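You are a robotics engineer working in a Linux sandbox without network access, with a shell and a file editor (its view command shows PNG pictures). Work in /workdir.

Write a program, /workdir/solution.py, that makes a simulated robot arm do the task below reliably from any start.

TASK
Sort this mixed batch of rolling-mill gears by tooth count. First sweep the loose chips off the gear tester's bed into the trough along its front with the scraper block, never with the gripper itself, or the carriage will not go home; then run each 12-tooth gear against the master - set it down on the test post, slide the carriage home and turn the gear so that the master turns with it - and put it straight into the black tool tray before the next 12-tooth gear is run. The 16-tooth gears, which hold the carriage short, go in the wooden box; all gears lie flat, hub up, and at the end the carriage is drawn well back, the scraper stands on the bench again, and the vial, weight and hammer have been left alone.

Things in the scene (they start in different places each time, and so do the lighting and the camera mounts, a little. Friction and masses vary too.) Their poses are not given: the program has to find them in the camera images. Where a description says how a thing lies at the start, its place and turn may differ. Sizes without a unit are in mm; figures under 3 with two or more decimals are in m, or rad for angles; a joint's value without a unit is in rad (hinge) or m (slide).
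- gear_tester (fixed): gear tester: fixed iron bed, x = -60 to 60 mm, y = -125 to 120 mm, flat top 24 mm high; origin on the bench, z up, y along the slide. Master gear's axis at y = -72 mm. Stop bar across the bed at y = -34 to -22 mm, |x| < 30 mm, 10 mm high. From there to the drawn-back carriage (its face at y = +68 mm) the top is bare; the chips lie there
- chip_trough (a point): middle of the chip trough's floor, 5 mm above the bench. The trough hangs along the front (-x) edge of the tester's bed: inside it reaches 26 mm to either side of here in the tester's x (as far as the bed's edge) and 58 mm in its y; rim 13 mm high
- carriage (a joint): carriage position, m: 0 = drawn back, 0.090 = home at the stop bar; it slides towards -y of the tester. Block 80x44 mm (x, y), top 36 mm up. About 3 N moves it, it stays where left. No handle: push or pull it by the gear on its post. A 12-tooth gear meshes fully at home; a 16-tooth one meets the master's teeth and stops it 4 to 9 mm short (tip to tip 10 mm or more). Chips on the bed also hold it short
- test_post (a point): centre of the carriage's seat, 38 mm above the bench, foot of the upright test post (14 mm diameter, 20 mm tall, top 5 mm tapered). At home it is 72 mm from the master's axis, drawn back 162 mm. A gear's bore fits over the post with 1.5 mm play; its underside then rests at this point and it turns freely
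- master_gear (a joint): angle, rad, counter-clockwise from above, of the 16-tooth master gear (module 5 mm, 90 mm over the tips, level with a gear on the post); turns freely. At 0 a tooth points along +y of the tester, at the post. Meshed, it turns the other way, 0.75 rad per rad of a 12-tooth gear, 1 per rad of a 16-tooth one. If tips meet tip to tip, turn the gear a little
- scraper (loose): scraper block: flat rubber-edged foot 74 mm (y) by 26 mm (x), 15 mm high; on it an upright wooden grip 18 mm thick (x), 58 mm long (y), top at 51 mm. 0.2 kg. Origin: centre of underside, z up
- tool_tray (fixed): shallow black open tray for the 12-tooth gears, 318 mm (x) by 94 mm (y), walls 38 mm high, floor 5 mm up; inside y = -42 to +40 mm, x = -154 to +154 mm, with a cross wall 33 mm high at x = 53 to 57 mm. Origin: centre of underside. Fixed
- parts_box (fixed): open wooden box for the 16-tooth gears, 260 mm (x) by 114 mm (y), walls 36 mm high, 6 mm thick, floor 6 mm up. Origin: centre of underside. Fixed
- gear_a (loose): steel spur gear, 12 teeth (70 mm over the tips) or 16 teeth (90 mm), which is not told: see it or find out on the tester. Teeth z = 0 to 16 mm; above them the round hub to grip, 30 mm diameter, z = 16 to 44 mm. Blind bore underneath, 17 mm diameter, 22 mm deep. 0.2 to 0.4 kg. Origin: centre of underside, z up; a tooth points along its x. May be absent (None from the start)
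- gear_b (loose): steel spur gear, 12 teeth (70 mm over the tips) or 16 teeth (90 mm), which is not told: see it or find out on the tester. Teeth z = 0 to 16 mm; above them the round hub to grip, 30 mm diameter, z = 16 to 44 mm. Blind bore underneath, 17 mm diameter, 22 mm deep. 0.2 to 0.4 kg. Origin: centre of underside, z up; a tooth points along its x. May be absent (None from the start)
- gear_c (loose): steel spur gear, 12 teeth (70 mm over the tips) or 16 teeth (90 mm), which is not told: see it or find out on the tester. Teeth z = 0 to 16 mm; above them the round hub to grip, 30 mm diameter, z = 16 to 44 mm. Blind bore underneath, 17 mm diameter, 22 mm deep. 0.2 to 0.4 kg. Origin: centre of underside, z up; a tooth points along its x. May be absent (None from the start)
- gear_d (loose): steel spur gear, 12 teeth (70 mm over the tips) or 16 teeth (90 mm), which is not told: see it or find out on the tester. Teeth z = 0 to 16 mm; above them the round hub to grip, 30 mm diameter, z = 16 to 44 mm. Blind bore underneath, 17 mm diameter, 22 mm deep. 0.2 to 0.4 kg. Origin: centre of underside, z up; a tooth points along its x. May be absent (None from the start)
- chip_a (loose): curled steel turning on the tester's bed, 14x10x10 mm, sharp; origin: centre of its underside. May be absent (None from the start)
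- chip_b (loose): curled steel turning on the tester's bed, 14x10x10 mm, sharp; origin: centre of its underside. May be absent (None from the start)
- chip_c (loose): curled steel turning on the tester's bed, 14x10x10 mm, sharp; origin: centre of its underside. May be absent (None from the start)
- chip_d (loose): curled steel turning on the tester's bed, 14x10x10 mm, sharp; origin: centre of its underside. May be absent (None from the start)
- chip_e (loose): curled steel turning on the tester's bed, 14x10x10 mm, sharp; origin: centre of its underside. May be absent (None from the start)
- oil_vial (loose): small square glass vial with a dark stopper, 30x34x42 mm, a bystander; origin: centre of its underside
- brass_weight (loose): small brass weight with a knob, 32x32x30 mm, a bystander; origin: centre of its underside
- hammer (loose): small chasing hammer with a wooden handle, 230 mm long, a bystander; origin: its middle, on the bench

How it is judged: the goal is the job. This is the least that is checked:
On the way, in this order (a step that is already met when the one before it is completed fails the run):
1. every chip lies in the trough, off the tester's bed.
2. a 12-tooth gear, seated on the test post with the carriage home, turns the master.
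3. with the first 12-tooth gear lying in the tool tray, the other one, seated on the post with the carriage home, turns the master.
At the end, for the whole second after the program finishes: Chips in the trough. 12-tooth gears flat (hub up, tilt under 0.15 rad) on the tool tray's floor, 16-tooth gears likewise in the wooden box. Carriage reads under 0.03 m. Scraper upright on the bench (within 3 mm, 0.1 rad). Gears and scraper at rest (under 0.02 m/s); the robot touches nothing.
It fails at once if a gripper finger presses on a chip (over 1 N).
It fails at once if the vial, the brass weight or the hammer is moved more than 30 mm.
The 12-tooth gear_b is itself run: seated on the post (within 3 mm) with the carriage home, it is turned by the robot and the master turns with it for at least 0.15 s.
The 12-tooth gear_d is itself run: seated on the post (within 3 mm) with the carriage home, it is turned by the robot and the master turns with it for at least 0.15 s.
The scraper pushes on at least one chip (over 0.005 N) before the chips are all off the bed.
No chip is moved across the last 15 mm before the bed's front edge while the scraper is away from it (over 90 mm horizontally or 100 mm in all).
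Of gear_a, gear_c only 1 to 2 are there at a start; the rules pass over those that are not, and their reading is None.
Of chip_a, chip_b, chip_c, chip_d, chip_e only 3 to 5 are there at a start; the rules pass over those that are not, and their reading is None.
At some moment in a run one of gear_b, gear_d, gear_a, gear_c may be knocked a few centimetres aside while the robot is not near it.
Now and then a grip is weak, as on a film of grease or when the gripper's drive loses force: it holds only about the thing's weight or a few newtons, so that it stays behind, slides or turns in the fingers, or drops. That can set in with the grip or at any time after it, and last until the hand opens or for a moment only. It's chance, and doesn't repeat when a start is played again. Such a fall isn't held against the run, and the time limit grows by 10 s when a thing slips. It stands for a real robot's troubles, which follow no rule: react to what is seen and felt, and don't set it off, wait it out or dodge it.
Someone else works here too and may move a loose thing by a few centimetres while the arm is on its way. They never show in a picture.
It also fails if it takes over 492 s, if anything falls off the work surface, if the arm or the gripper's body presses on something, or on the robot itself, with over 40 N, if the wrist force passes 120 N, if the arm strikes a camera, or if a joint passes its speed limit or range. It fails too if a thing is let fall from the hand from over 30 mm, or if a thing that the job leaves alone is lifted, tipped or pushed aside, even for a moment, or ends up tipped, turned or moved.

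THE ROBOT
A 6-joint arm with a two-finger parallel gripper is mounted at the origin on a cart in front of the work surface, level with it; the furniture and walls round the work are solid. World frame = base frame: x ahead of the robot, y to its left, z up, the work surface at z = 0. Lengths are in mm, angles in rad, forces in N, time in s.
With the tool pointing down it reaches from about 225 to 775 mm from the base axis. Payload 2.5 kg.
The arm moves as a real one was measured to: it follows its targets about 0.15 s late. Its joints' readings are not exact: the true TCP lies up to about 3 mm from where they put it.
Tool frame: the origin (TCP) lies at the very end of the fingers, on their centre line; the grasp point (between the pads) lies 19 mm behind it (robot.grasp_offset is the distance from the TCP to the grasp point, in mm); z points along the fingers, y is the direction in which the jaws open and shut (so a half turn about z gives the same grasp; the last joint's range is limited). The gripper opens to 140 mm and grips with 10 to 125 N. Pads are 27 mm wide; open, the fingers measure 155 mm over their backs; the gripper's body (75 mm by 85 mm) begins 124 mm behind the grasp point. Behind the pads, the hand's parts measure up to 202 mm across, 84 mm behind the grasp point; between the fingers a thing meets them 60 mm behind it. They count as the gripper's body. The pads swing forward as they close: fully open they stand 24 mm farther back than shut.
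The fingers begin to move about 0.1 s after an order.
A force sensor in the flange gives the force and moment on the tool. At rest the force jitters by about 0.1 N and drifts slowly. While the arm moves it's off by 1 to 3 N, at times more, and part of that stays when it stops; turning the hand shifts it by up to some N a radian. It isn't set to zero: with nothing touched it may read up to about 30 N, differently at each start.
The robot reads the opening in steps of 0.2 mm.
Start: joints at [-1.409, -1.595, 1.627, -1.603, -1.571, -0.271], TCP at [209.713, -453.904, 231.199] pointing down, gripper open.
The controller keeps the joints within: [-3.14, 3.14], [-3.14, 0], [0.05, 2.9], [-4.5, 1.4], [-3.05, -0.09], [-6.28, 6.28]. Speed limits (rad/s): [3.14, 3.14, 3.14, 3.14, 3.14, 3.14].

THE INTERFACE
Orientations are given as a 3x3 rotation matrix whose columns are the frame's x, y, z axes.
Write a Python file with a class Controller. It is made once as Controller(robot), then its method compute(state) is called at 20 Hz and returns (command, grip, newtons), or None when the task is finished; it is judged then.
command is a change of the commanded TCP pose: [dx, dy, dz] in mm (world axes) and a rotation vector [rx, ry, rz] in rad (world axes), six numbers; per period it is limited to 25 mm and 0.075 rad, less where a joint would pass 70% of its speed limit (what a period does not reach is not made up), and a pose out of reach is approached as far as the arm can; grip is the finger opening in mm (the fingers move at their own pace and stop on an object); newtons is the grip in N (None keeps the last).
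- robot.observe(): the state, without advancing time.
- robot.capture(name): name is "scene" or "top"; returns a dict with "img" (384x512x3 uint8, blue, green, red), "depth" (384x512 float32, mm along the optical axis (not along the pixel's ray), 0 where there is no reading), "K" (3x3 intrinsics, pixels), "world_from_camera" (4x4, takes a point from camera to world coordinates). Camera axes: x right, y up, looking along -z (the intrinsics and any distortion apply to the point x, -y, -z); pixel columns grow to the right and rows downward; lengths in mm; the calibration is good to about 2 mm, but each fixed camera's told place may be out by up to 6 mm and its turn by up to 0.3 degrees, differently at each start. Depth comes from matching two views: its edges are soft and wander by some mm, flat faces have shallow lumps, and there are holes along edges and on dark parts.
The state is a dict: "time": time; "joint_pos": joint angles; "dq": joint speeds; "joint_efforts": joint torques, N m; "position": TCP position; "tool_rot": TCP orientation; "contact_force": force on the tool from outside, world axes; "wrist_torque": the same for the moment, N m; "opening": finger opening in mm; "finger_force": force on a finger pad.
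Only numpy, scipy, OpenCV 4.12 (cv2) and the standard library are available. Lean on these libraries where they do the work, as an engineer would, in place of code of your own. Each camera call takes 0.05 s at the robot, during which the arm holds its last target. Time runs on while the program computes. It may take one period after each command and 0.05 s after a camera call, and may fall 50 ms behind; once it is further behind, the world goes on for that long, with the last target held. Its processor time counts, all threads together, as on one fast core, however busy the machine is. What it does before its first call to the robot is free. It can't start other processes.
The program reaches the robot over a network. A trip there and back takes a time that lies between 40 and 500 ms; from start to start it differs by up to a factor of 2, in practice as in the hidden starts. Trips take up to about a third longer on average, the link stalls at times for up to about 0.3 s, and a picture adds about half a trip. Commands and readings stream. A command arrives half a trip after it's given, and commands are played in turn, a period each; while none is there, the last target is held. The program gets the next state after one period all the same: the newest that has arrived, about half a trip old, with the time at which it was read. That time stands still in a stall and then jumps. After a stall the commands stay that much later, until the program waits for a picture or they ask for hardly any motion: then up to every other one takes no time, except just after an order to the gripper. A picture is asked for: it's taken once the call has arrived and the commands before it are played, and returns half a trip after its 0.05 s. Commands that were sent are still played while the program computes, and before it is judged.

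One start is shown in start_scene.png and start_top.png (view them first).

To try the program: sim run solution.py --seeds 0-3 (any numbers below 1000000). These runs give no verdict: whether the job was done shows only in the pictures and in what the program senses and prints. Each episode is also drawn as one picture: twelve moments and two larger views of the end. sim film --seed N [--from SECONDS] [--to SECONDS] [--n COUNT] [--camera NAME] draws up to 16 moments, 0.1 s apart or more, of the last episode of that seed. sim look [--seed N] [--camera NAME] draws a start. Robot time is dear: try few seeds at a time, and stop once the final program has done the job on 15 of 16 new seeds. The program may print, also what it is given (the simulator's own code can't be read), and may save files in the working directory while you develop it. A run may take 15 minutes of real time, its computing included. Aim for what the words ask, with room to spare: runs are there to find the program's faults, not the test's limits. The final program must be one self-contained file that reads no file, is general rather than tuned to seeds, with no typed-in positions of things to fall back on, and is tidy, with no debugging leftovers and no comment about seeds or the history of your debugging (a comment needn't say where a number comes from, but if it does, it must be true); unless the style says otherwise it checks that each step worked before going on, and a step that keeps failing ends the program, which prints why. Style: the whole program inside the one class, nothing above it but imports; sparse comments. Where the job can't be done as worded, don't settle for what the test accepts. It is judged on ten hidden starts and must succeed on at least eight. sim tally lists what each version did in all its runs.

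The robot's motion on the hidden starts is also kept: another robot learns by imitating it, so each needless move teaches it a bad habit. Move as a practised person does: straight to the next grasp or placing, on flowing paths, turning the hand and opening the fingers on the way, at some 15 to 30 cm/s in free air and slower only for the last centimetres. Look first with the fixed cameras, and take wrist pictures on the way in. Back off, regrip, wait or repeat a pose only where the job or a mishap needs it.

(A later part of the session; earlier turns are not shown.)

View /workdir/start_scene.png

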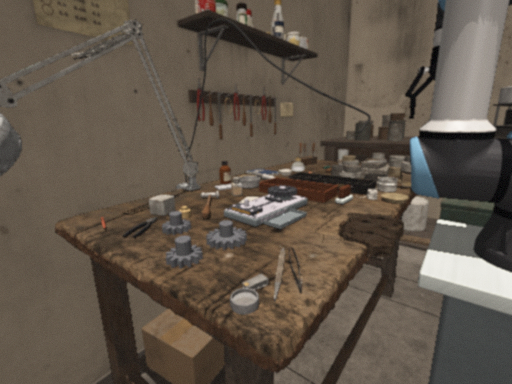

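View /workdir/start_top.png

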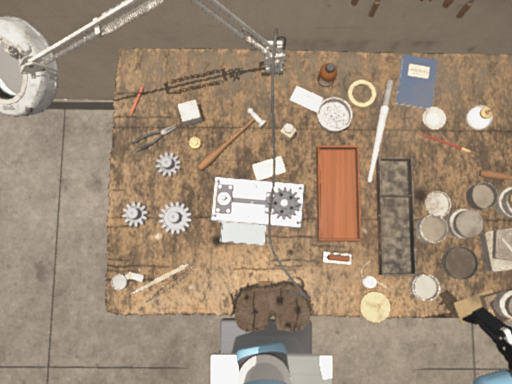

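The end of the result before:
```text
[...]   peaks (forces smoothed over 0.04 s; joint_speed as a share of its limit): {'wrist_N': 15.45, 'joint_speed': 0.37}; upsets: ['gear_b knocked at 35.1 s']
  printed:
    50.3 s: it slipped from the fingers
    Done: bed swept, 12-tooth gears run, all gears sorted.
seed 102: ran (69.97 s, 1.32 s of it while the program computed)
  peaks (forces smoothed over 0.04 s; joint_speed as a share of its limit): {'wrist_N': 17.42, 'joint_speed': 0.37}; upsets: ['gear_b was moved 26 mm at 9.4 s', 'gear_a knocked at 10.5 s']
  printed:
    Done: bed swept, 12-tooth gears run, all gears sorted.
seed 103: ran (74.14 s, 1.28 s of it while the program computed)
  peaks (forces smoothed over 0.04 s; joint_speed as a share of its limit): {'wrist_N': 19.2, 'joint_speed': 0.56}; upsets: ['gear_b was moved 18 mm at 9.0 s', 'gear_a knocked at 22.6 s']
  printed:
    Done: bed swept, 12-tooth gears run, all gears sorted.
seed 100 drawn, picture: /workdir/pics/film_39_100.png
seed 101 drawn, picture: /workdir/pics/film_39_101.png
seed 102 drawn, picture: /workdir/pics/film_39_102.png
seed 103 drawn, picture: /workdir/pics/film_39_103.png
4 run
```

```bash
cd /workdir && ls && sim run solution.py --seeds 104-107 2>&1 | tail -40
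```

```bash
cd /workdir && cat solution.py
```

```text
cap.py
data
dev.py
drop.py
edit.py
ex1.py
inj.py
inj2.py
inj3.py
m0.png
m1.png
mk.py
noted.py
per.py
pics
pk.py
pl.py
probe.py
r.sh
solution.py
sp.py
start_scene.png
start_top.png
t1.py
t2.py
t3.py
t4.py
t5.py
u.py
v.py
v2.py
seed 104: ran (80.07 s, 1.32 s of it while the program computed)
  peaks (forces smoothed over 0.04 s; joint_speed as a share of its limit): {'wrist_N': 19.2, 'joint_speed': 0.55}; upsets: ['gear_b knocked at 28.2 s']
  printed:
    19.5 s: it slipped from the fingers
    Done: bed swept, 12-tooth gears run, all gears sorted.
seed 105: ran (70.48 s, 1.1 s of it while the program computed)
  peaks (forces smoothed over 0.04 s; joint_speed as a share of its limit): {'wrist_N': 68.41, 'joint_speed': 0.46}; upsets: ['gear_b was moved 29 mm at 19.2 s', 'gear_d knocked at 28.2 s']
  printed:
    7.9 s: gripping afresh
    27.0 s: gripping afresh
    Done: bed swept, 12-tooth gears run, all gears sorted.
seed 106: ran (82.12 s, 1.24 s of it while the program computed)
  peaks (forces smoothed over 0.04 s; joint_speed as a share of its limit): {'wrist_N': 68.17, 'joint_speed': 0.52}; upsets: ['gear_d knocked at 43.8 s']
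  printed:
    30.1 s: it slipped from the fingers
    37.3 s: gripping afresh
    41.9 s: gripping afresh
    Done: bed swept, 12-tooth gears run, all gears sorted.
seed 107: ran (85.56 s, 1.38 s of it while the program computed)
  peaks (forces smoothed over 0.04 s; joint_speed as a share of its limit): {'wrist_N': 17.99, 'joint_speed': 0.55}; upsets: ['gear_d knocked at 49.6 s']
  printed:
    60.3 s: it slipped from the fingers
    Done: bed swept, 12-tooth gears run, all gears sorted.
seed 104 drawn, picture: /workdir/pics/film_43_104.png
seed 105 drawn, picture: /workdir/pics/film_43_105.png
seed 106 drawn, picture: /workdir/pics/film_43_106.png
seed 107 drawn, picture: /workdir/pics/film_43_107.png
4 run
```

```text
from collections import Counter

import cv2
import numpy as np
from scipy import ndimage, optimize
from scipy.spatial.transform import Rotation


class Controller:
    """Sweeps the gear tester, runs the 12-tooth gears on it and sorts the batch.

    Things are located in the top camera's frame, levelled on the bench. The blue cap of the wrist,
    which lies on the tool axis, ties that frame to the arm's. Yaw is the direction the jaws move in.
    """

    DT = 0.05
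    SPEED, ACCEL, SPIN = 270.0, 700.0, 1.2
    HOVER, CRUISE = 80.0, 106.0
    GEAR_GRASP, SCRAPER_GRASP = 24.0, 27.0  # TCP above the thing's underside
    OPEN, NEWTONS = 58.0, 26.5
    CAP_HEIGHT, CAP_RADIUS = 385.0, 38.0
    TRIES = 5

    CELL = 3.0
    AREA = (200.0, -600.0, 850.0, 600.0)
    # Height models: slabs (x0, x1, y0, y1, top) and discs (x, y, radius, top), drawn in turn.
    TESTER = [(-60, 60, -125, 120, 24), (-112, -60, -35, 81, 6), (-40, 40, 68, 112, 36), (0, -72, 42, 54)]
    TRAY = [(-159, 159, -47, 47, 38), (-154, 154, -42, 40, 5), (53, 57, -42, 40, 33)]
    BOX = [(-130, 130, -57, 57, 36), (-124, 124, -51, 51, 6)]
    GEAR = [(0, 0, 36, 16), (0, 0, 15, 44)]
    BED, SEAT, POST_TOP = 24.0, 38.0, 58.0
    LANE, DRAWN_BACK, MASTER = 23.0, 88.0, -72.0  # along the tester's y; the post is home at 0

    def __init__(self, robot):
        self.robot = robot
        self.state = robot.observe()
        jaws = self.state["tool_rot"][:, 1]
        self.pos = np.array(self.state["position"], float)
        self.yaw = np.arctan2(jaws[1], jaws[0])
        self.mid_yaw = self.yaw + 1.0  # about the middle of the last joint's range over the bench
        self.velocity = np.zeros(3)
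        self.grip = self.state["opening"]
        self.history = []
        self.cameras, self.sightings = {}, []
        self.held = None
        self.swept, self.runs = False, 0
        self.steps = self.job()

    def compute(self, state):
        self.state = state
        self.history.append(np.r_[state["contact_force"], state["wrist_torque"]])
        try:
            if self.held and state["opening"] < self.held["width"] - 8:
                self.held = None
                command = self.steps.throw(RuntimeError("it slipped from the fingers"))
            else:
                command = next(self.steps)
        except StopIteration:
            return None
        except RuntimeError as why:
            print("Stopped:", why)
            return None
        return command, self.grip, self.NEWTONS

    # ---------------------------------------------------------------- the job

    def job(self):
        """Does whatever is left to do; a RuntimeError is a mishap, after which the scene is read afresh."""
        mishaps, surveyed, upset = Counter(), False, False
        while True:
            try:
                if not surveyed:
                    self.survey()
                elif upset:
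                    yield from self.recover()
                surveyed, upset = True, False
                if not self.swept or self.scraper["z"] > 0:
                    yield from self.use_scraper()
                elif self.loose:
                    yield from self.sort_gear()
                else:
                    yield from self.stand_back()
                    self.check_finished()
                    print("Done: bed swept, 12-tooth gears run, all gears sorted.")
                    return
            except RuntimeError as why:
                print(f"{self.state['time']:.1f} s: {why}")
                mishaps[str(why)] += 1
                upset = True
                if mishaps[str(why)] == self.TRIES:
                    raise RuntimeError(f"{why}, {self.TRIES} times over") from why

    def recover(self):
        for _ in range(4):
            yield self.step(self.pos + self.velocity * [0.6, 0.6, 0], self.yaw)
        if self.held:
            goal, yaw = self.held["rest"]
            if np.linalg.norm(goal[:2] - self.pos[:2]) > 3:
                yield from self.travel(goal + [0, 0, 20], yaw, rise=self.pos[2] + 25, drop=goal[2] + 35,
                                       renew=False)
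            yield from self.touch_down(goal[2])
            yield from self.release(self.held["width"] + 16)
        self.grip = max(self.grip, 46)
        yield from self.stand_back()
        self.take_stock()
        if self.unseen:
            yield from self.lay_flat(self.find_fallen())
            raise RuntimeError("a gear had to be laid flat")

    def check_finished(self):
        self.take_stock()
        if self.loose or self.unseen or self.scraper["z"] > 0:
            raise RuntimeError("something is not in its place")
        if self.post is None or self.local(self.tester, self.post)[1] < self.DRAWN_BACK - 20:
            raise RuntimeError("the carriage is not drawn back")

    def use_scraper(self):
        (*xy, yaw), z, lift = self.scraper["pose"], self.scraper["z"], self.SCRAPER_GRASP
        yield from self.travel([*self.to_arm(xy), z + self.HOVER], self.turn_to(yaw), rise=self.HOVER, opening=self.OPEN)
        if self.scraper_moved(self.look("scene")):
            raise RuntimeError("the scraper has been moved")
        if not self.sightings:
            self.sight_cap(self.look("top"))
        before = yield from self.take(xy, z + lift, 18)
        if z > 0:
            yaw = self.turn_to(self.scraper_place[2])
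            self.held["rest"] = np.r_[self.hand_for(self.scraper_place[:2], yaw), lift + 2], yaw
        goal, yaw = self.held["rest"]
        if not self.swept:
            along, level = self.turn_to(self.tester[2]), self.BED + 1.5 + lift
            start, end = ([*self.hand_for(self.at(self.tester, [x, self.LANE]), along), level] for x in (68, -55))
            yield from self.travel(start, along, rise=self.pos[2] + 35, drop=level + 18, gentle=6)
            yield from self.touch_down(level)
            if self.pos[2] > level + 4:
                raise RuntimeError("the scraper has shifted in the fingers")
            if (yield from self.line([*end[:2], self.pos[2]], 75, stop=self.pushed(18))):
                raise RuntimeError("the scraper caught on the tester")
        yield from self.travel(goal, yaw, rise=self.pos[2] + 15, drop=lift + 35, gentle=12)
        yield from self.touch_down(goal[2])
        yield from self.pause(3)
        after = self.look("top")
        self.sight_cap(after)
        yield from self.release(46, wait=0)
        if z == 0 and self.chips_left(before, after):
            raise RuntimeError("chips are left on the bed")
        self.swept, self.scraper["z"] = True, 0
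        self.update_gears(after)

    def sort_gear(self):
        # A gear that is under way comes first, then the outermost, which a knock could send over the edge.
        outermost = lambda g: self.local(self.tester, g["xy"])[1] + 8 * g["teeth"]
        gear = max(self.loose, key=lambda g: (g["run"], g["z"] > 0, outermost(g)))
        yield from self.travel([*self.to_arm(gear["xy"]), gear["z"] + self.HOVER],
                               self.turn_to(self.tester[2] + np.pi / 2), rise=65, opening=self.OPEN)
        if self.in_side_view(gear):
            side = self.look("scene")
            hub = self.hub_from_side(side, gear["xy"])
            if hub is None:
                raise RuntimeError("the gear is no longer there")
            if np.linalg.norm(hub - gear["xy"]) > 4.5:
                gear.update(xy=hub, phase=self.fit_teeth(side, hub + self.side_shift, 16, gear["teeth"], (0.8,))[2])
                yield from self.line([*self.to_arm(hub), self.HOVER - 15], 150)
        view = yield from self.take(gear["xy"], gear["z"] + self.GEAR_GRASP, 30)
        rise = self.pos[2] + 25
        if gear["teeth"] == 12 and not gear["run"]:
            view = yield from self.run_on_tester(gear)
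            rise = self.POST_TOP + 3 + self.GEAR_GRASP
        xy, floor = self.free_place(view, gear)
        yield from self.travel([*self.hand_for(xy, self.yaw), floor + self.GEAR_GRASP], rise=rise,
                               drop=45 + self.GEAR_GRASP, gentle=18)
        yield from self.touch_down(floor + self.GEAR_GRASP)
        if self.pos[2] > floor + self.GEAR_GRASP + 21:
            raise RuntimeError("the gear does not reach the floor")
        yield from self.release(44)
        view = self.look("top")
        self.sight_cap(view)
        self.placed[gear["teeth"]].append(xy)
        self.loose = [g for g in self.loose if g is not gear]
        self.update_gears(view)
        post = self.find_post(view)
        if post is not None and (self.post is None or np.linalg.norm(post - self.post) < 8):
            self.post = post

    def lay_flat(self, fallen):
        """Takes a leaning gear by its hub and presses it down on a free spot, where it swings flat in the fingers."""
        hub, slope = fallen[:3], fallen[3:]
        yaw = self.turn_to(np.arctan2(slope[1], slope[0]) + np.pi / 2) if np.linalg.norm(slope) > 0.1 else self.yaw
        yield from self.travel([*self.to_arm(hub[:2]), hub[2] + 25], yaw, drop=hub[2] + 50, opening=56)
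        yield from self.take(hub[:2], hub[2] - 9, 30, speed=12)
        room = lambda xy: min([np.linalg.norm(xy - g["xy"]) for g in self.loose] + [110])
        spot = max(self.gear_places, key=lambda xy: room(xy) - np.linalg.norm(xy - hub[:2]) / 100)
        goal = np.r_[self.to_arm(spot), self.GEAR_GRASP + 2]
        self.held["rest"] = goal, yaw
        yield from self.travel(goal + [0, 0, 32], rise=max(self.pos[2] + 30, self.CRUISE + 15), drop=self.CRUISE + 15)
        yield from self.touch_down(goal[2], 30)
        yield from self.release(self.OPEN)

    def run_on_tester(self, gear):
        """Seats the gear, slides it home, turns it and draws it back; returns the picture that proves the turn."""
        axis = self.tester[2] + np.pi / 2
        tooth = axis + np.pi + np.pi / 12 - self.wrap(self.master[0] - axis, np.pi / 8) * 16 / 12
        turn = self.wrap(tooth - gear["phase"], np.pi / 6)  # brings a gap opposite the master's tooth
        if gear["z"] == self.SEAT:
            self.post, pressed = gear["xy"], self.pushed(12, [0, 0, 1])
            yield from self.line(self.pos + [0, 0, 0.7], 5, self.yaw + turn)
        elif self.post is None:
            raise RuntimeError("the test post is not to be seen")
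        else:
            pressed = yield from self.seat(self.yaw + turn)
        outward = np.array([np.cos(axis), np.sin(axis), 0])
        home = self.pos - outward * self.local(self.tester, self.post)[1]
        reached = yield from self.slide_home(home, outward, pressed)
        if self.weak():
            yield from self.regrip(self.pos[2])
        if reached:
            yield from self.line(self.pos, 5, self.yaw - np.copysign(0.87, turn))
        back = np.r_[(home + outward * self.DRAWN_BACK)[:2], self.pos[2]]
        yield from self.line(back, 130)
        yield from self.pause(1)
        view = self.look("top")
        before, self.master = self.master, self.master_angles(view)
        self.post = self.at(self.tester, [0, self.DRAWN_BACK - 3])
        if not reached:
            self.swept = False
            raise RuntimeError("the carriage will not go home")
        change = np.abs(self.wrap((self.master - before) * [16, 5], 2 * np.pi))
        if change.max() < 1.3:
            self.held["rest"] = self.pos.copy(), self.yaw
            raise RuntimeError("the master did not turn")
        gear["run"] = True
        self.runs += 1
        return view

    def seat(self, yaw):
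        """Lowers the held gear over the post, trying round about if it lands on the post's tip."""
        aim = self.hand_for(self.post, yaw)
        tip, seated = self.POST_TOP + self.GEAR_GRASP, self.SEAT + 0.8 + self.GEAR_GRASP
        yield from self.travel([*aim, tip + 2.5], yaw, rise=self.pos[2] + 25, gentle=0)
        for miss in [(0, 0), (4, 0), (-4, 0), (0, -4), (0, 4), (6, -5), (-6, -5), (6, 5), (-6, 5)]:
            yield from self.line([*(aim + self.rot(self.tester[2]) @ miss), self.pos[2]], 30)
            pressed = self.pushed(9, [0, 0, 1])
            entered = lambda: self.state["position"][2] < tip - 3 and not self.slid()
            yield from self.creep([0, 0, -9], self.pos[2] - seated, lambda: pressed() or entered())
            height = self.state["position"][2]
            if not pressed() or height < tip - 3:
                break
            yield from self.line([*self.pos[:2], height + 3], 40)
            yield from self.settle()
        else:
            raise RuntimeError("the gear will not go onto the post")
        if pressed() or self.slid():
            yield from self.regrip(seated)
        else:
            yield from self.line([*self.pos[:2], seated], 45)
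        return pressed

    def slide_home(self, home, outward, pressed):
        """Pushes the carriage until its stop is felt; False if something holds it short."""
        near = home + outward * 7
        if (yield from self.line(near, 110, stop=lambda: pressed() or self.weak())):
            yield from self.regrip(home[2])
            yield from self.line(near, 110)
        gap = lambda: (self.state["position"] - home) @ outward
        lever = np.r_[0, 0, 0, np.cross([0, 0, -1], outward)] / 0.29  # the wrist moment is the steadier reading
        resistance = lambda: np.mean(self.history[-2:], axis=0) @ lever
        sliding = []

        def blocked():
            if gap() > 12:
                sliding.append(resistance())
            return gap() < 20 and resistance() > np.percentile(sliding or [resistance()], 75) + 3.5

        for _ in range(3):
            yield from self.creep(-outward * 16, (self.pos - home) @ outward + 4.5, blocked, wait=False)
            yield from self.creep(-outward * 3, (self.pos - home) @ outward + 9, blocked)
            short = gap()
            if short < 0.5:
                yield from self.line([*(home + outward * (short + 0.3))[:2], self.pos[2]], 20)
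                return blocked() or short < -2
            yield from self.line([*(home + outward * (short + 2))[:2], self.pos[2]], 20, self.yaw + 0.17)
            yield from self.settle()
        return False

    def take(self, xy, z, width, speed=110):
        """Goes down onto a thing and grips it; the picture taken meanwhile tells how it sits in the hand."""
        if (yield from self.line([*self.to_arm(xy), z], speed, stop=self.pushed(20))):
            raise RuntimeError("the fingers met something on the way down")
        yield from self.pause(1)
        self.grip = 0.0
        yield from self.pause(5)
        view = self.look("top")
        self.sight_cap(view)
        yield from self.until(lambda: self.state["finger_force"] > 1 or self.state["opening"] < 8)
        offset = (self.to_arm(xy) - self.pos[:2]) @ self.rot(self.yaw)
        if abs(self.state["opening"] - width + 2) > 4:
            self.grip = self.OPEN
            yield from self.pause(5)
            raise RuntimeError("the grasp missed")
        self.held = dict(width=width, opening=self.state["opening"], offset=offset * [0, 1], rest=(self.pos.copy(), self.yaw))
< truncated lines 300-617 >
...e"], pts[:, :2] - self.side_shift)
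        now = side["depth"][known]
        grip = (np.abs(local) < [18, 38]).all(1) & (np.abs(pts[:, 2] - self.scraper["z"] - 40) < 14) & (now > 0)
        change = np.abs(now - self.side["depth"][known])[grip]
        return len(change) > 15 and np.percentile(change, 70) > 13

    def chips_left(self, before, after):
        """True if the sweep has left new marks on the bed. The arm's pose is the same in both pictures."""
        grid = self.at(self.tester, np.moveaxis(np.mgrid[-56:56, -18:62], 0, -1))
        marks = []
        for view in (before, after):
            shade = np.log(self.sample(view, view["img"].mean(2), grid, self.BED) + 10)
            shade -= ndimage.median_filter(shade, (1, 31))
            marks.append(ndimage.gaussian_filter(np.abs(shade - ndimage.median_filter(shade, (21, 1))), 2.5))
        shaded = ndimage.maximum_filter(shade < -0.3, 15)  # by the hand or the edge of its shadow
        new = (marks[1] - 1.3 * ndimage.maximum_filter(marks[0], 3)) * ~shaded
        return new.max() > 0.016

    def support(self, xy):
        """The height at which a thing stands that is centred here."""
        x, y = self.local(self.tester, xy)
        if self.on_tester(xy, 0):
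            return self.BED
        if -112 < x < -60 and abs(y - self.LANE) < 58:
            return 5.0
        for home in self.bins.values():
            x0, x1, y0, y1, floor = home["inside"]
            x, y = self.local(home["pose"], xy)
            if x0 < x < x1 and y0 < y < y1:
                return floor
        return 0

    def find_post(self, view):
        """The centre of the carriage's bright seat, searched for along the slide."""
        blue, ring = view["img"][..., 0], self.circle(17, self.SEAT)
        places = self.at(self.tester, [(0, y) for y in range(0, 94, 2)])[:, None]
        inner, outer = (self.sample(view, blue, places + ring[:, 3:5] * r, self.SEAT) for r in (13, 21))
        start = places[np.percentile(inner - outer, 35, axis=1).argmax(), 0]
        pose, fit = self.snap(view, blue, [*start, 0], ring, 4)
        return pose[:2] if fit > 0.6 else None

    def master_angles(self, view):
        """The master's angle as told by its 16 teeth and by its 5 holes, both darker than their ground."""
        centre = self.at(self.tester, [0, self.MASTER])
        return np.array([np.angle(-self.harmonic(view, centre, 52, n, radii)[0]) / n
                         for n, radii in ((16, (37, 39.5, 42)), (5, (21, 23, 25)))])

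    def find_scraper(self, view):
        """Pose of the reddish grip with the pale foot round it."""
        world = self.cells()
        red = np.clip(self.sample(view, view["red"], world, 51), 0, 110).astype(np.float32)
        local = np.moveaxis(np.mgrid[-14:15, -14:15] * self.CELL, 0, -1)
        found = []
        for a in np.arange(0, np.pi, 0.15):
            x, y = np.abs(np.moveaxis(local @ self.rot(a), -1, 0))
            grip, foot = (x < 7) & (y < 26), (x < 16) & (y < 39) & ((x > 10) | (y > 31))
            score = cv2.filter2D(red, -1, grip / grip.sum() - foot / foot.sum())
            i = np.unravel_index(score.argmax(), score.shape)
            found.append((score[i], *world[i], a))
        score, *pose = max(found)
        z = self.support(pose[:2])
        pose, fit = self.snap(view, view["red"], pose, self.rectangle(9, 29, z + 51), 5)
        if score < 35 or fit < 0.5:
            raise RuntimeError("the scraper is not to be seen standing")
        return dict(pose=pose, z=z)

    def find_gears(self, view):
        """Gears that lie flat: a hub in the height map with a ring of teeth round it in the picture."""
        heights, seen = self.relief(view)
        x, y = np.mgrid[-10:11, -10:11] * self.CELL
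        disc = np.hypot(x, y) < 29
        shape = self.render(self.GEAR, x, y)[0]
        shape = (shape - shape[disc].mean()) * disc
        rise = cv2.filter2D(heights, -1, shape / (shape ** 2).sum())
        peaks = np.argwhere((rise > 0.6) & seen & (rise == ndimage.maximum_filter(rise, 13)))
        found = []
        for xy in peaks * self.CELL + self.AREA[:2]:
            hub, rim = (self.lookup(heights, xy + self.circle(r, 0)[:, :2]) for r in (6, 24))
            if np.median(rim) < 8 or not 18 < np.median(hub) - np.median(rim) < 38:
                continue
            z = (np.median(hub) - 44 + np.median(rim) - 16) / 2 + 2
            x, y = self.local(self.tester, xy)
            level = self.SEAT if abs(x) < 7 and -6 < y < 96 and z > 31 else self.support(xy)
            if abs(z - level) > 9:
                continue
            z = level
            contrast, teeth, phase, centre = max((self.fit_teeth(view, xy, z + 16, n) for n in (12, 16)), key=lambda f: f[0])
            if contrast > 0.09:
                found.append(dict(xy=centre, z=z, teeth=teeth, phase=phase, run=False))
        return found

    def fit_teeth(self, view, xy, z, teeth, steps=(2.5, 0.8, 0.25)):
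        radii = 2.5 * teeth + np.array([-3.0, -0.5, 2.0])
        for step in steps:
            centres = xy + step * np.mgrid[-3:4, -3:4].reshape(2, -1).T
            amplitude = self.harmonic(view, centres, z, teeth, radii)
            best = np.abs(amplitude).argmax()
            xy = centres[best]
        return abs(amplitude[best]), teeth, np.angle(amplitude[best]) / teeth, xy

    def hub_from_side(self, view, xy):
        """The hub nearest to xy as the side camera sees it, or None."""
        pts = self.cloud(view)
        pts = pts[(pts[:, 2] > 26) & (pts[:, 2] < 52)]
        away = xy - view["world_from_camera"][:2, 3]
        flat = pts[:, :2] - self.side_shift + 8.5 * away / np.linalg.norm(away)  # only the near side and top are seen
        near = (np.linalg.norm(flat - xy, axis=1) < 100) & ~self.on_tester(flat, 8)
        flat, tops = flat[near], flat[near & (pts[:, 2] > 38)]
        tops = tops[(np.linalg.norm(tops[:, None] - flat, axis=2) < 16).sum(1) > 25]
        if len(tops) == 0:
            return None
        hub = tops[np.linalg.norm(tops - xy, axis=1).argmin()]
        for _ in range(5):
            hub = flat[np.linalg.norm(flat - hub, axis=1) < 22].mean(0)
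        return hub if np.linalg.norm(hub - xy) < 65 else None

    def sight_cap(self, view):
        tcp = self.state["position"]
        blueness = view["img"][..., 0].astype(np.float32) - view["img"][..., 2]
        start = 2 * tcp[:2] - self.to_arm(tcp[:2])
        rim = self.circle(self.CAP_RADIUS, tcp[2] + self.CAP_HEIGHT)
        to_camera = view["world_from_camera"][:2, 3] - start
        rim = rim[rim[:, 3:5] @ to_camera < 0.3 * np.linalg.norm(to_camera) + 15]  # the near side shows the cap's skirt
        pose, fit = self.snap(view, blueness, [*start, 0], rim, 10)
        if fit > 0.5:
            self.sightings.append((pose[:2], tcp[:2] - pose[:2]))

    def to_arm(self, xy):
        """From the top camera's frame to the arm's: Gaussian-process fit to the sightings of the cap."""
        if not self.sightings:
            return np.array(xy, float)
        places, shifts = map(np.array, zip(*self.sightings))
        kernel = lambda p: 25 + 9 * np.exp(-((p[:, None] - places) ** 2).sum(-1) / (2 * 600 ** 2))
        return xy + kernel(np.array([xy]))[0] @ np.linalg.solve(kernel(places) + 0.15 * np.eye(len(places)), shifts)

    # ---------------------------------------------------------------- pictures

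    def look(self, name):
        view = dict(self.robot.capture(name))
        self.state = self.robot.observe()
        if name not in self.cameras:
            self.cameras[name] = self.levelled(view)
        view["world_from_camera"] = self.cameras[name]
        img = view["img"].astype(np.float32)
        view["red"] = 600 * (img[..., 2] - img[..., 1]) / (img.sum(2) + 30)
        return view

    def levelled(self, view):
        """The camera pose that puts the bench at z = 0."""
        pts = self.cloud(view)[::3]
        pts = pts[(np.abs(pts[:, 2]) < 15) & (pts[:, 0] > self.AREA[0]) & (np.hypot(pts[:, 0], pts[:, 1]) < 1100)]
        A = np.c_[pts[:, :2], np.ones(len(pts))]
        keep = np.ones(len(pts), bool)
        for band in (8, 6, 5, 4, 4, 4, 4):
            k = np.linalg.lstsq(A[keep], pts[keep, 2], rcond=None)[0]
            keep = np.abs(pts[:, 2] - A @ k) < band
        T = np.array(view["world_from_camera"], float)
        T[:3, :3] = Rotation.from_rotvec([-k[1], k[0], 0]).as_matrix() @ T[:3, :3]
        T[2, 3] -= k @ [T[0, 3], T[1, 3], 1]
        return T

    @staticmethod
    def cloud(view):
        K, T = view["K"], view["world_from_camera"]
        v, u = np.nonzero(view["depth"])
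        d = view["depth"][v, u]
        return np.c_[(u - K[0, 2]) / K[0, 0] * d, (K[1, 2] - v) / K[1, 1] * d, -d] @ T[:3, :3].T + T[:3, 3]

    @staticmethod
    def sample(view, image, xy, z):
        """Image values at world points."""
        K, T = view["K"], view["world_from_camera"]
        p = (np.stack([xy[..., 0], xy[..., 1], xy[..., 0] * 0 + z], -1) - T[:3, 3]) @ T[:3, :3]
        pixels = [K[1, 2] + K[1, 1] * p[..., 1] / p[..., 2], K[0, 2] - K[0, 0] * p[..., 0] / p[..., 2]]
        return ndimage.map_coordinates(image, pixels, output=float, order=1, mode="nearest")

    def relief(self, view):
        """Height map of the bench, and where it was really seen."""
        pts = self.cloud(view)
        pts = pts[(pts[:, :2] > self.AREA[:2]).all(1) & (pts < (*self.AREA[2:], 115)).all(1)]
        shape = self.cells().shape[:2]
        cells = np.ravel_multi_index(np.rint((pts[:, :2] - self.AREA[:2]) / self.CELL).astype(int).T, shape)
        count, total = (np.bincount(cells, w, shape[0] * shape[1]).reshape(shape).astype(np.float32)
                        for w in (None, np.maximum(pts[:, 2], -2)))
        blur = lambda a: cv2.GaussianBlur(a, (0, 0), 0.7) + 0.01 * cv2.GaussianBlur(a, (0, 0), 3)
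        weight = blur(count)
        return blur(total) / (weight + 1e-6), weight > 0.15

    def lookup(self, grid, xy):
        index = np.moveaxis((xy - self.AREA[:2]) / self.CELL, -1, 0)
        return ndimage.map_coordinates(grid, index, output=float, order=1)

    @staticmethod
    def render(model, x, y):
        """Heights of a model with soft edges, and its footprint with a margin."""
        height, near = np.zeros(x.shape), np.zeros(x.shape, bool)
        soft = lambda d: 0.5 + 0.5 * np.tanh(d / 4)
        for part in model:
            if len(part) == 4:
                depth = part[2] - np.hypot(x - part[0], y - part[1])
                cover = soft(depth)
            else:
                sides = np.array([x - part[0], part[1] - x, y - part[2], part[3] - y])
                depth, cover = sides.min(0), (soft(sides[:2]).sum(0) - 1) * (soft(sides[2:]).sum(0) - 1)
            height += cover * (part[-1] - height)
            near |= depth > -12
        return height.astype(np.float32), near

    def locate(self, heights, model, step, angles):
        """Best match (x, y, yaw) of a model in the height map."""
        cell = self.CELL * step
        n = int((np.abs(model[0][:4]).max() + 20) / cell)
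        coarse = np.pad(cv2.blur(heights, (step, step))[::step, ::step], n)
        local = np.moveaxis(np.mgrid[-n:n + 1, -n:n + 1] * cell, 0, -1)
        found = []
        for a in angles:
            shape, near = self.render(model, *np.moveaxis(local @ self.rot(a), -1, 0))
            cost = cv2.matchTemplate(coarse, shape, cv2.TM_SQDIFF, mask=near.astype(np.float32)) / near.sum()
            i = np.unravel_index(cost.argmin(), cost.shape)
            found.append((cost[i], *(np.multiply(i, cell) + self.AREA[:2]), a))
        _, x, y, a = min(found)
        local = np.mgrid[-180:181:3, -180:181:3].reshape(2, -1).T.astype(float)
        shape, near = self.render(model, *local.T)
        shape, local = shape[near], local[near]
        misfit = lambda q: self.lookup(heights, self.at(q, local)) - q[3] * shape - q[4]
        fits = [optimize.least_squares(misfit, [x, y, b, 1, 0], x_scale=[1, 1, 0.01, 0.05, 1], loss="soft_l1",
                                       f_scale=4, max_nfev=15) for b in (a, a + np.pi)]
        return min(fits, key=lambda f: f.cost).x[:3]

    @staticmethod
    def circle(radius, z):
        """Outline points: x, y, z, outward normal, and +1 where the inside is the brighter."""
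        a = np.linspace(0, 2 * np.pi, 48, endpoint=False)
        return np.c_[radius * np.cos(a), radius * np.sin(a), a * 0 + z, np.cos(a), np.sin(a), a * 0 + 1]

    @staticmethod
    def rectangle(half_x, half_y, z, sign=1):
        xs, ys = (np.linspace(4 - h, h - 4, int(h / 1.5)) for h in (half_x, half_y))
        return np.array([(x, n * half_y, z, 0, n, sign) for x in xs for n in (-1, 1)]
                        + [(n * half_x, y, z, n, 0, sign) for y in ys for n in (-1, 1)], float)

    def snap(self, view, image, pose, outline, reach=6.0):
        """Pulls an outline onto the image's edges: the pose, and the share of the outline that fits."""
        pose = np.array(pose, float)
        arm = outline[:, 0] * outline[:, 4] - outline[:, 1] * outline[:, 3]
        for span in (reach, reach, 4.0):
            xy, normal = self.at(pose, outline[:, :2]), outline[:, 3:5] @ self.rot(pose[2]).T
            steps = np.arange(-span - 3, span + 3.01, 0.25)
            profile = self.sample(view, image, xy[:, None] + normal[:, None] * steps[:, None], outline[:, 2:3])
            slope = -outline[:, 5:] * ndimage.gaussian_filter1d(profile, 4, axis=1, order=1)[:, 12:-12]
            gap, weight = steps[12:-12][slope.argmax(1)], np.clip(slope.max(1), 0, 1)
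            A = weight[:, None] * np.c_[normal, arm / 50, outline[:, 5]]  # shift, turn and swelling
            fit = optimize.least_squares(lambda q: A @ q - weight * gap, np.zeros(4), lambda q: A.copy(),
                                         loss="cauchy", f_scale=0.7)
            pose += fit.x[:3] * [1, 1, (np.abs(arm).max() > 1) / 50]
        return pose, np.mean((np.abs(fit.fun) < 1.2) & (weight > 0.5))

    def harmonic(self, view, centres, z, count, radii):
        """Complex contrast of a pattern that repeats count times round each centre."""
        a = np.linspace(0, 2 * np.pi, 96, endpoint=False)
        ring = np.multiply.outer(radii, np.c_[np.cos(a), np.sin(a)])
        values = self.sample(view, view["img"][..., 0], np.reshape(centres, (-1, 1, 1, 2)) + ring, z).mean(1)
        return values @ np.exp(1j * count * a) / (values.sum(1) + 1)

    # ---------------------------------------------------------------- plane geometry

    @staticmethod
    def rot(a):
        return np.array([[np.cos(a), -np.sin(a)], [np.sin(a), np.cos(a)]])

    @staticmethod
    def wrap(a, period):
        return (a + period / 2) % period - period / 2

    def at(self, pose, local):
        return pose[:2] + np.asarray(local, float) @ self.rot(pose[2]).T

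    def local(self, pose, xy):
        return (xy - pose[:2]) @ self.rot(pose[2])
```

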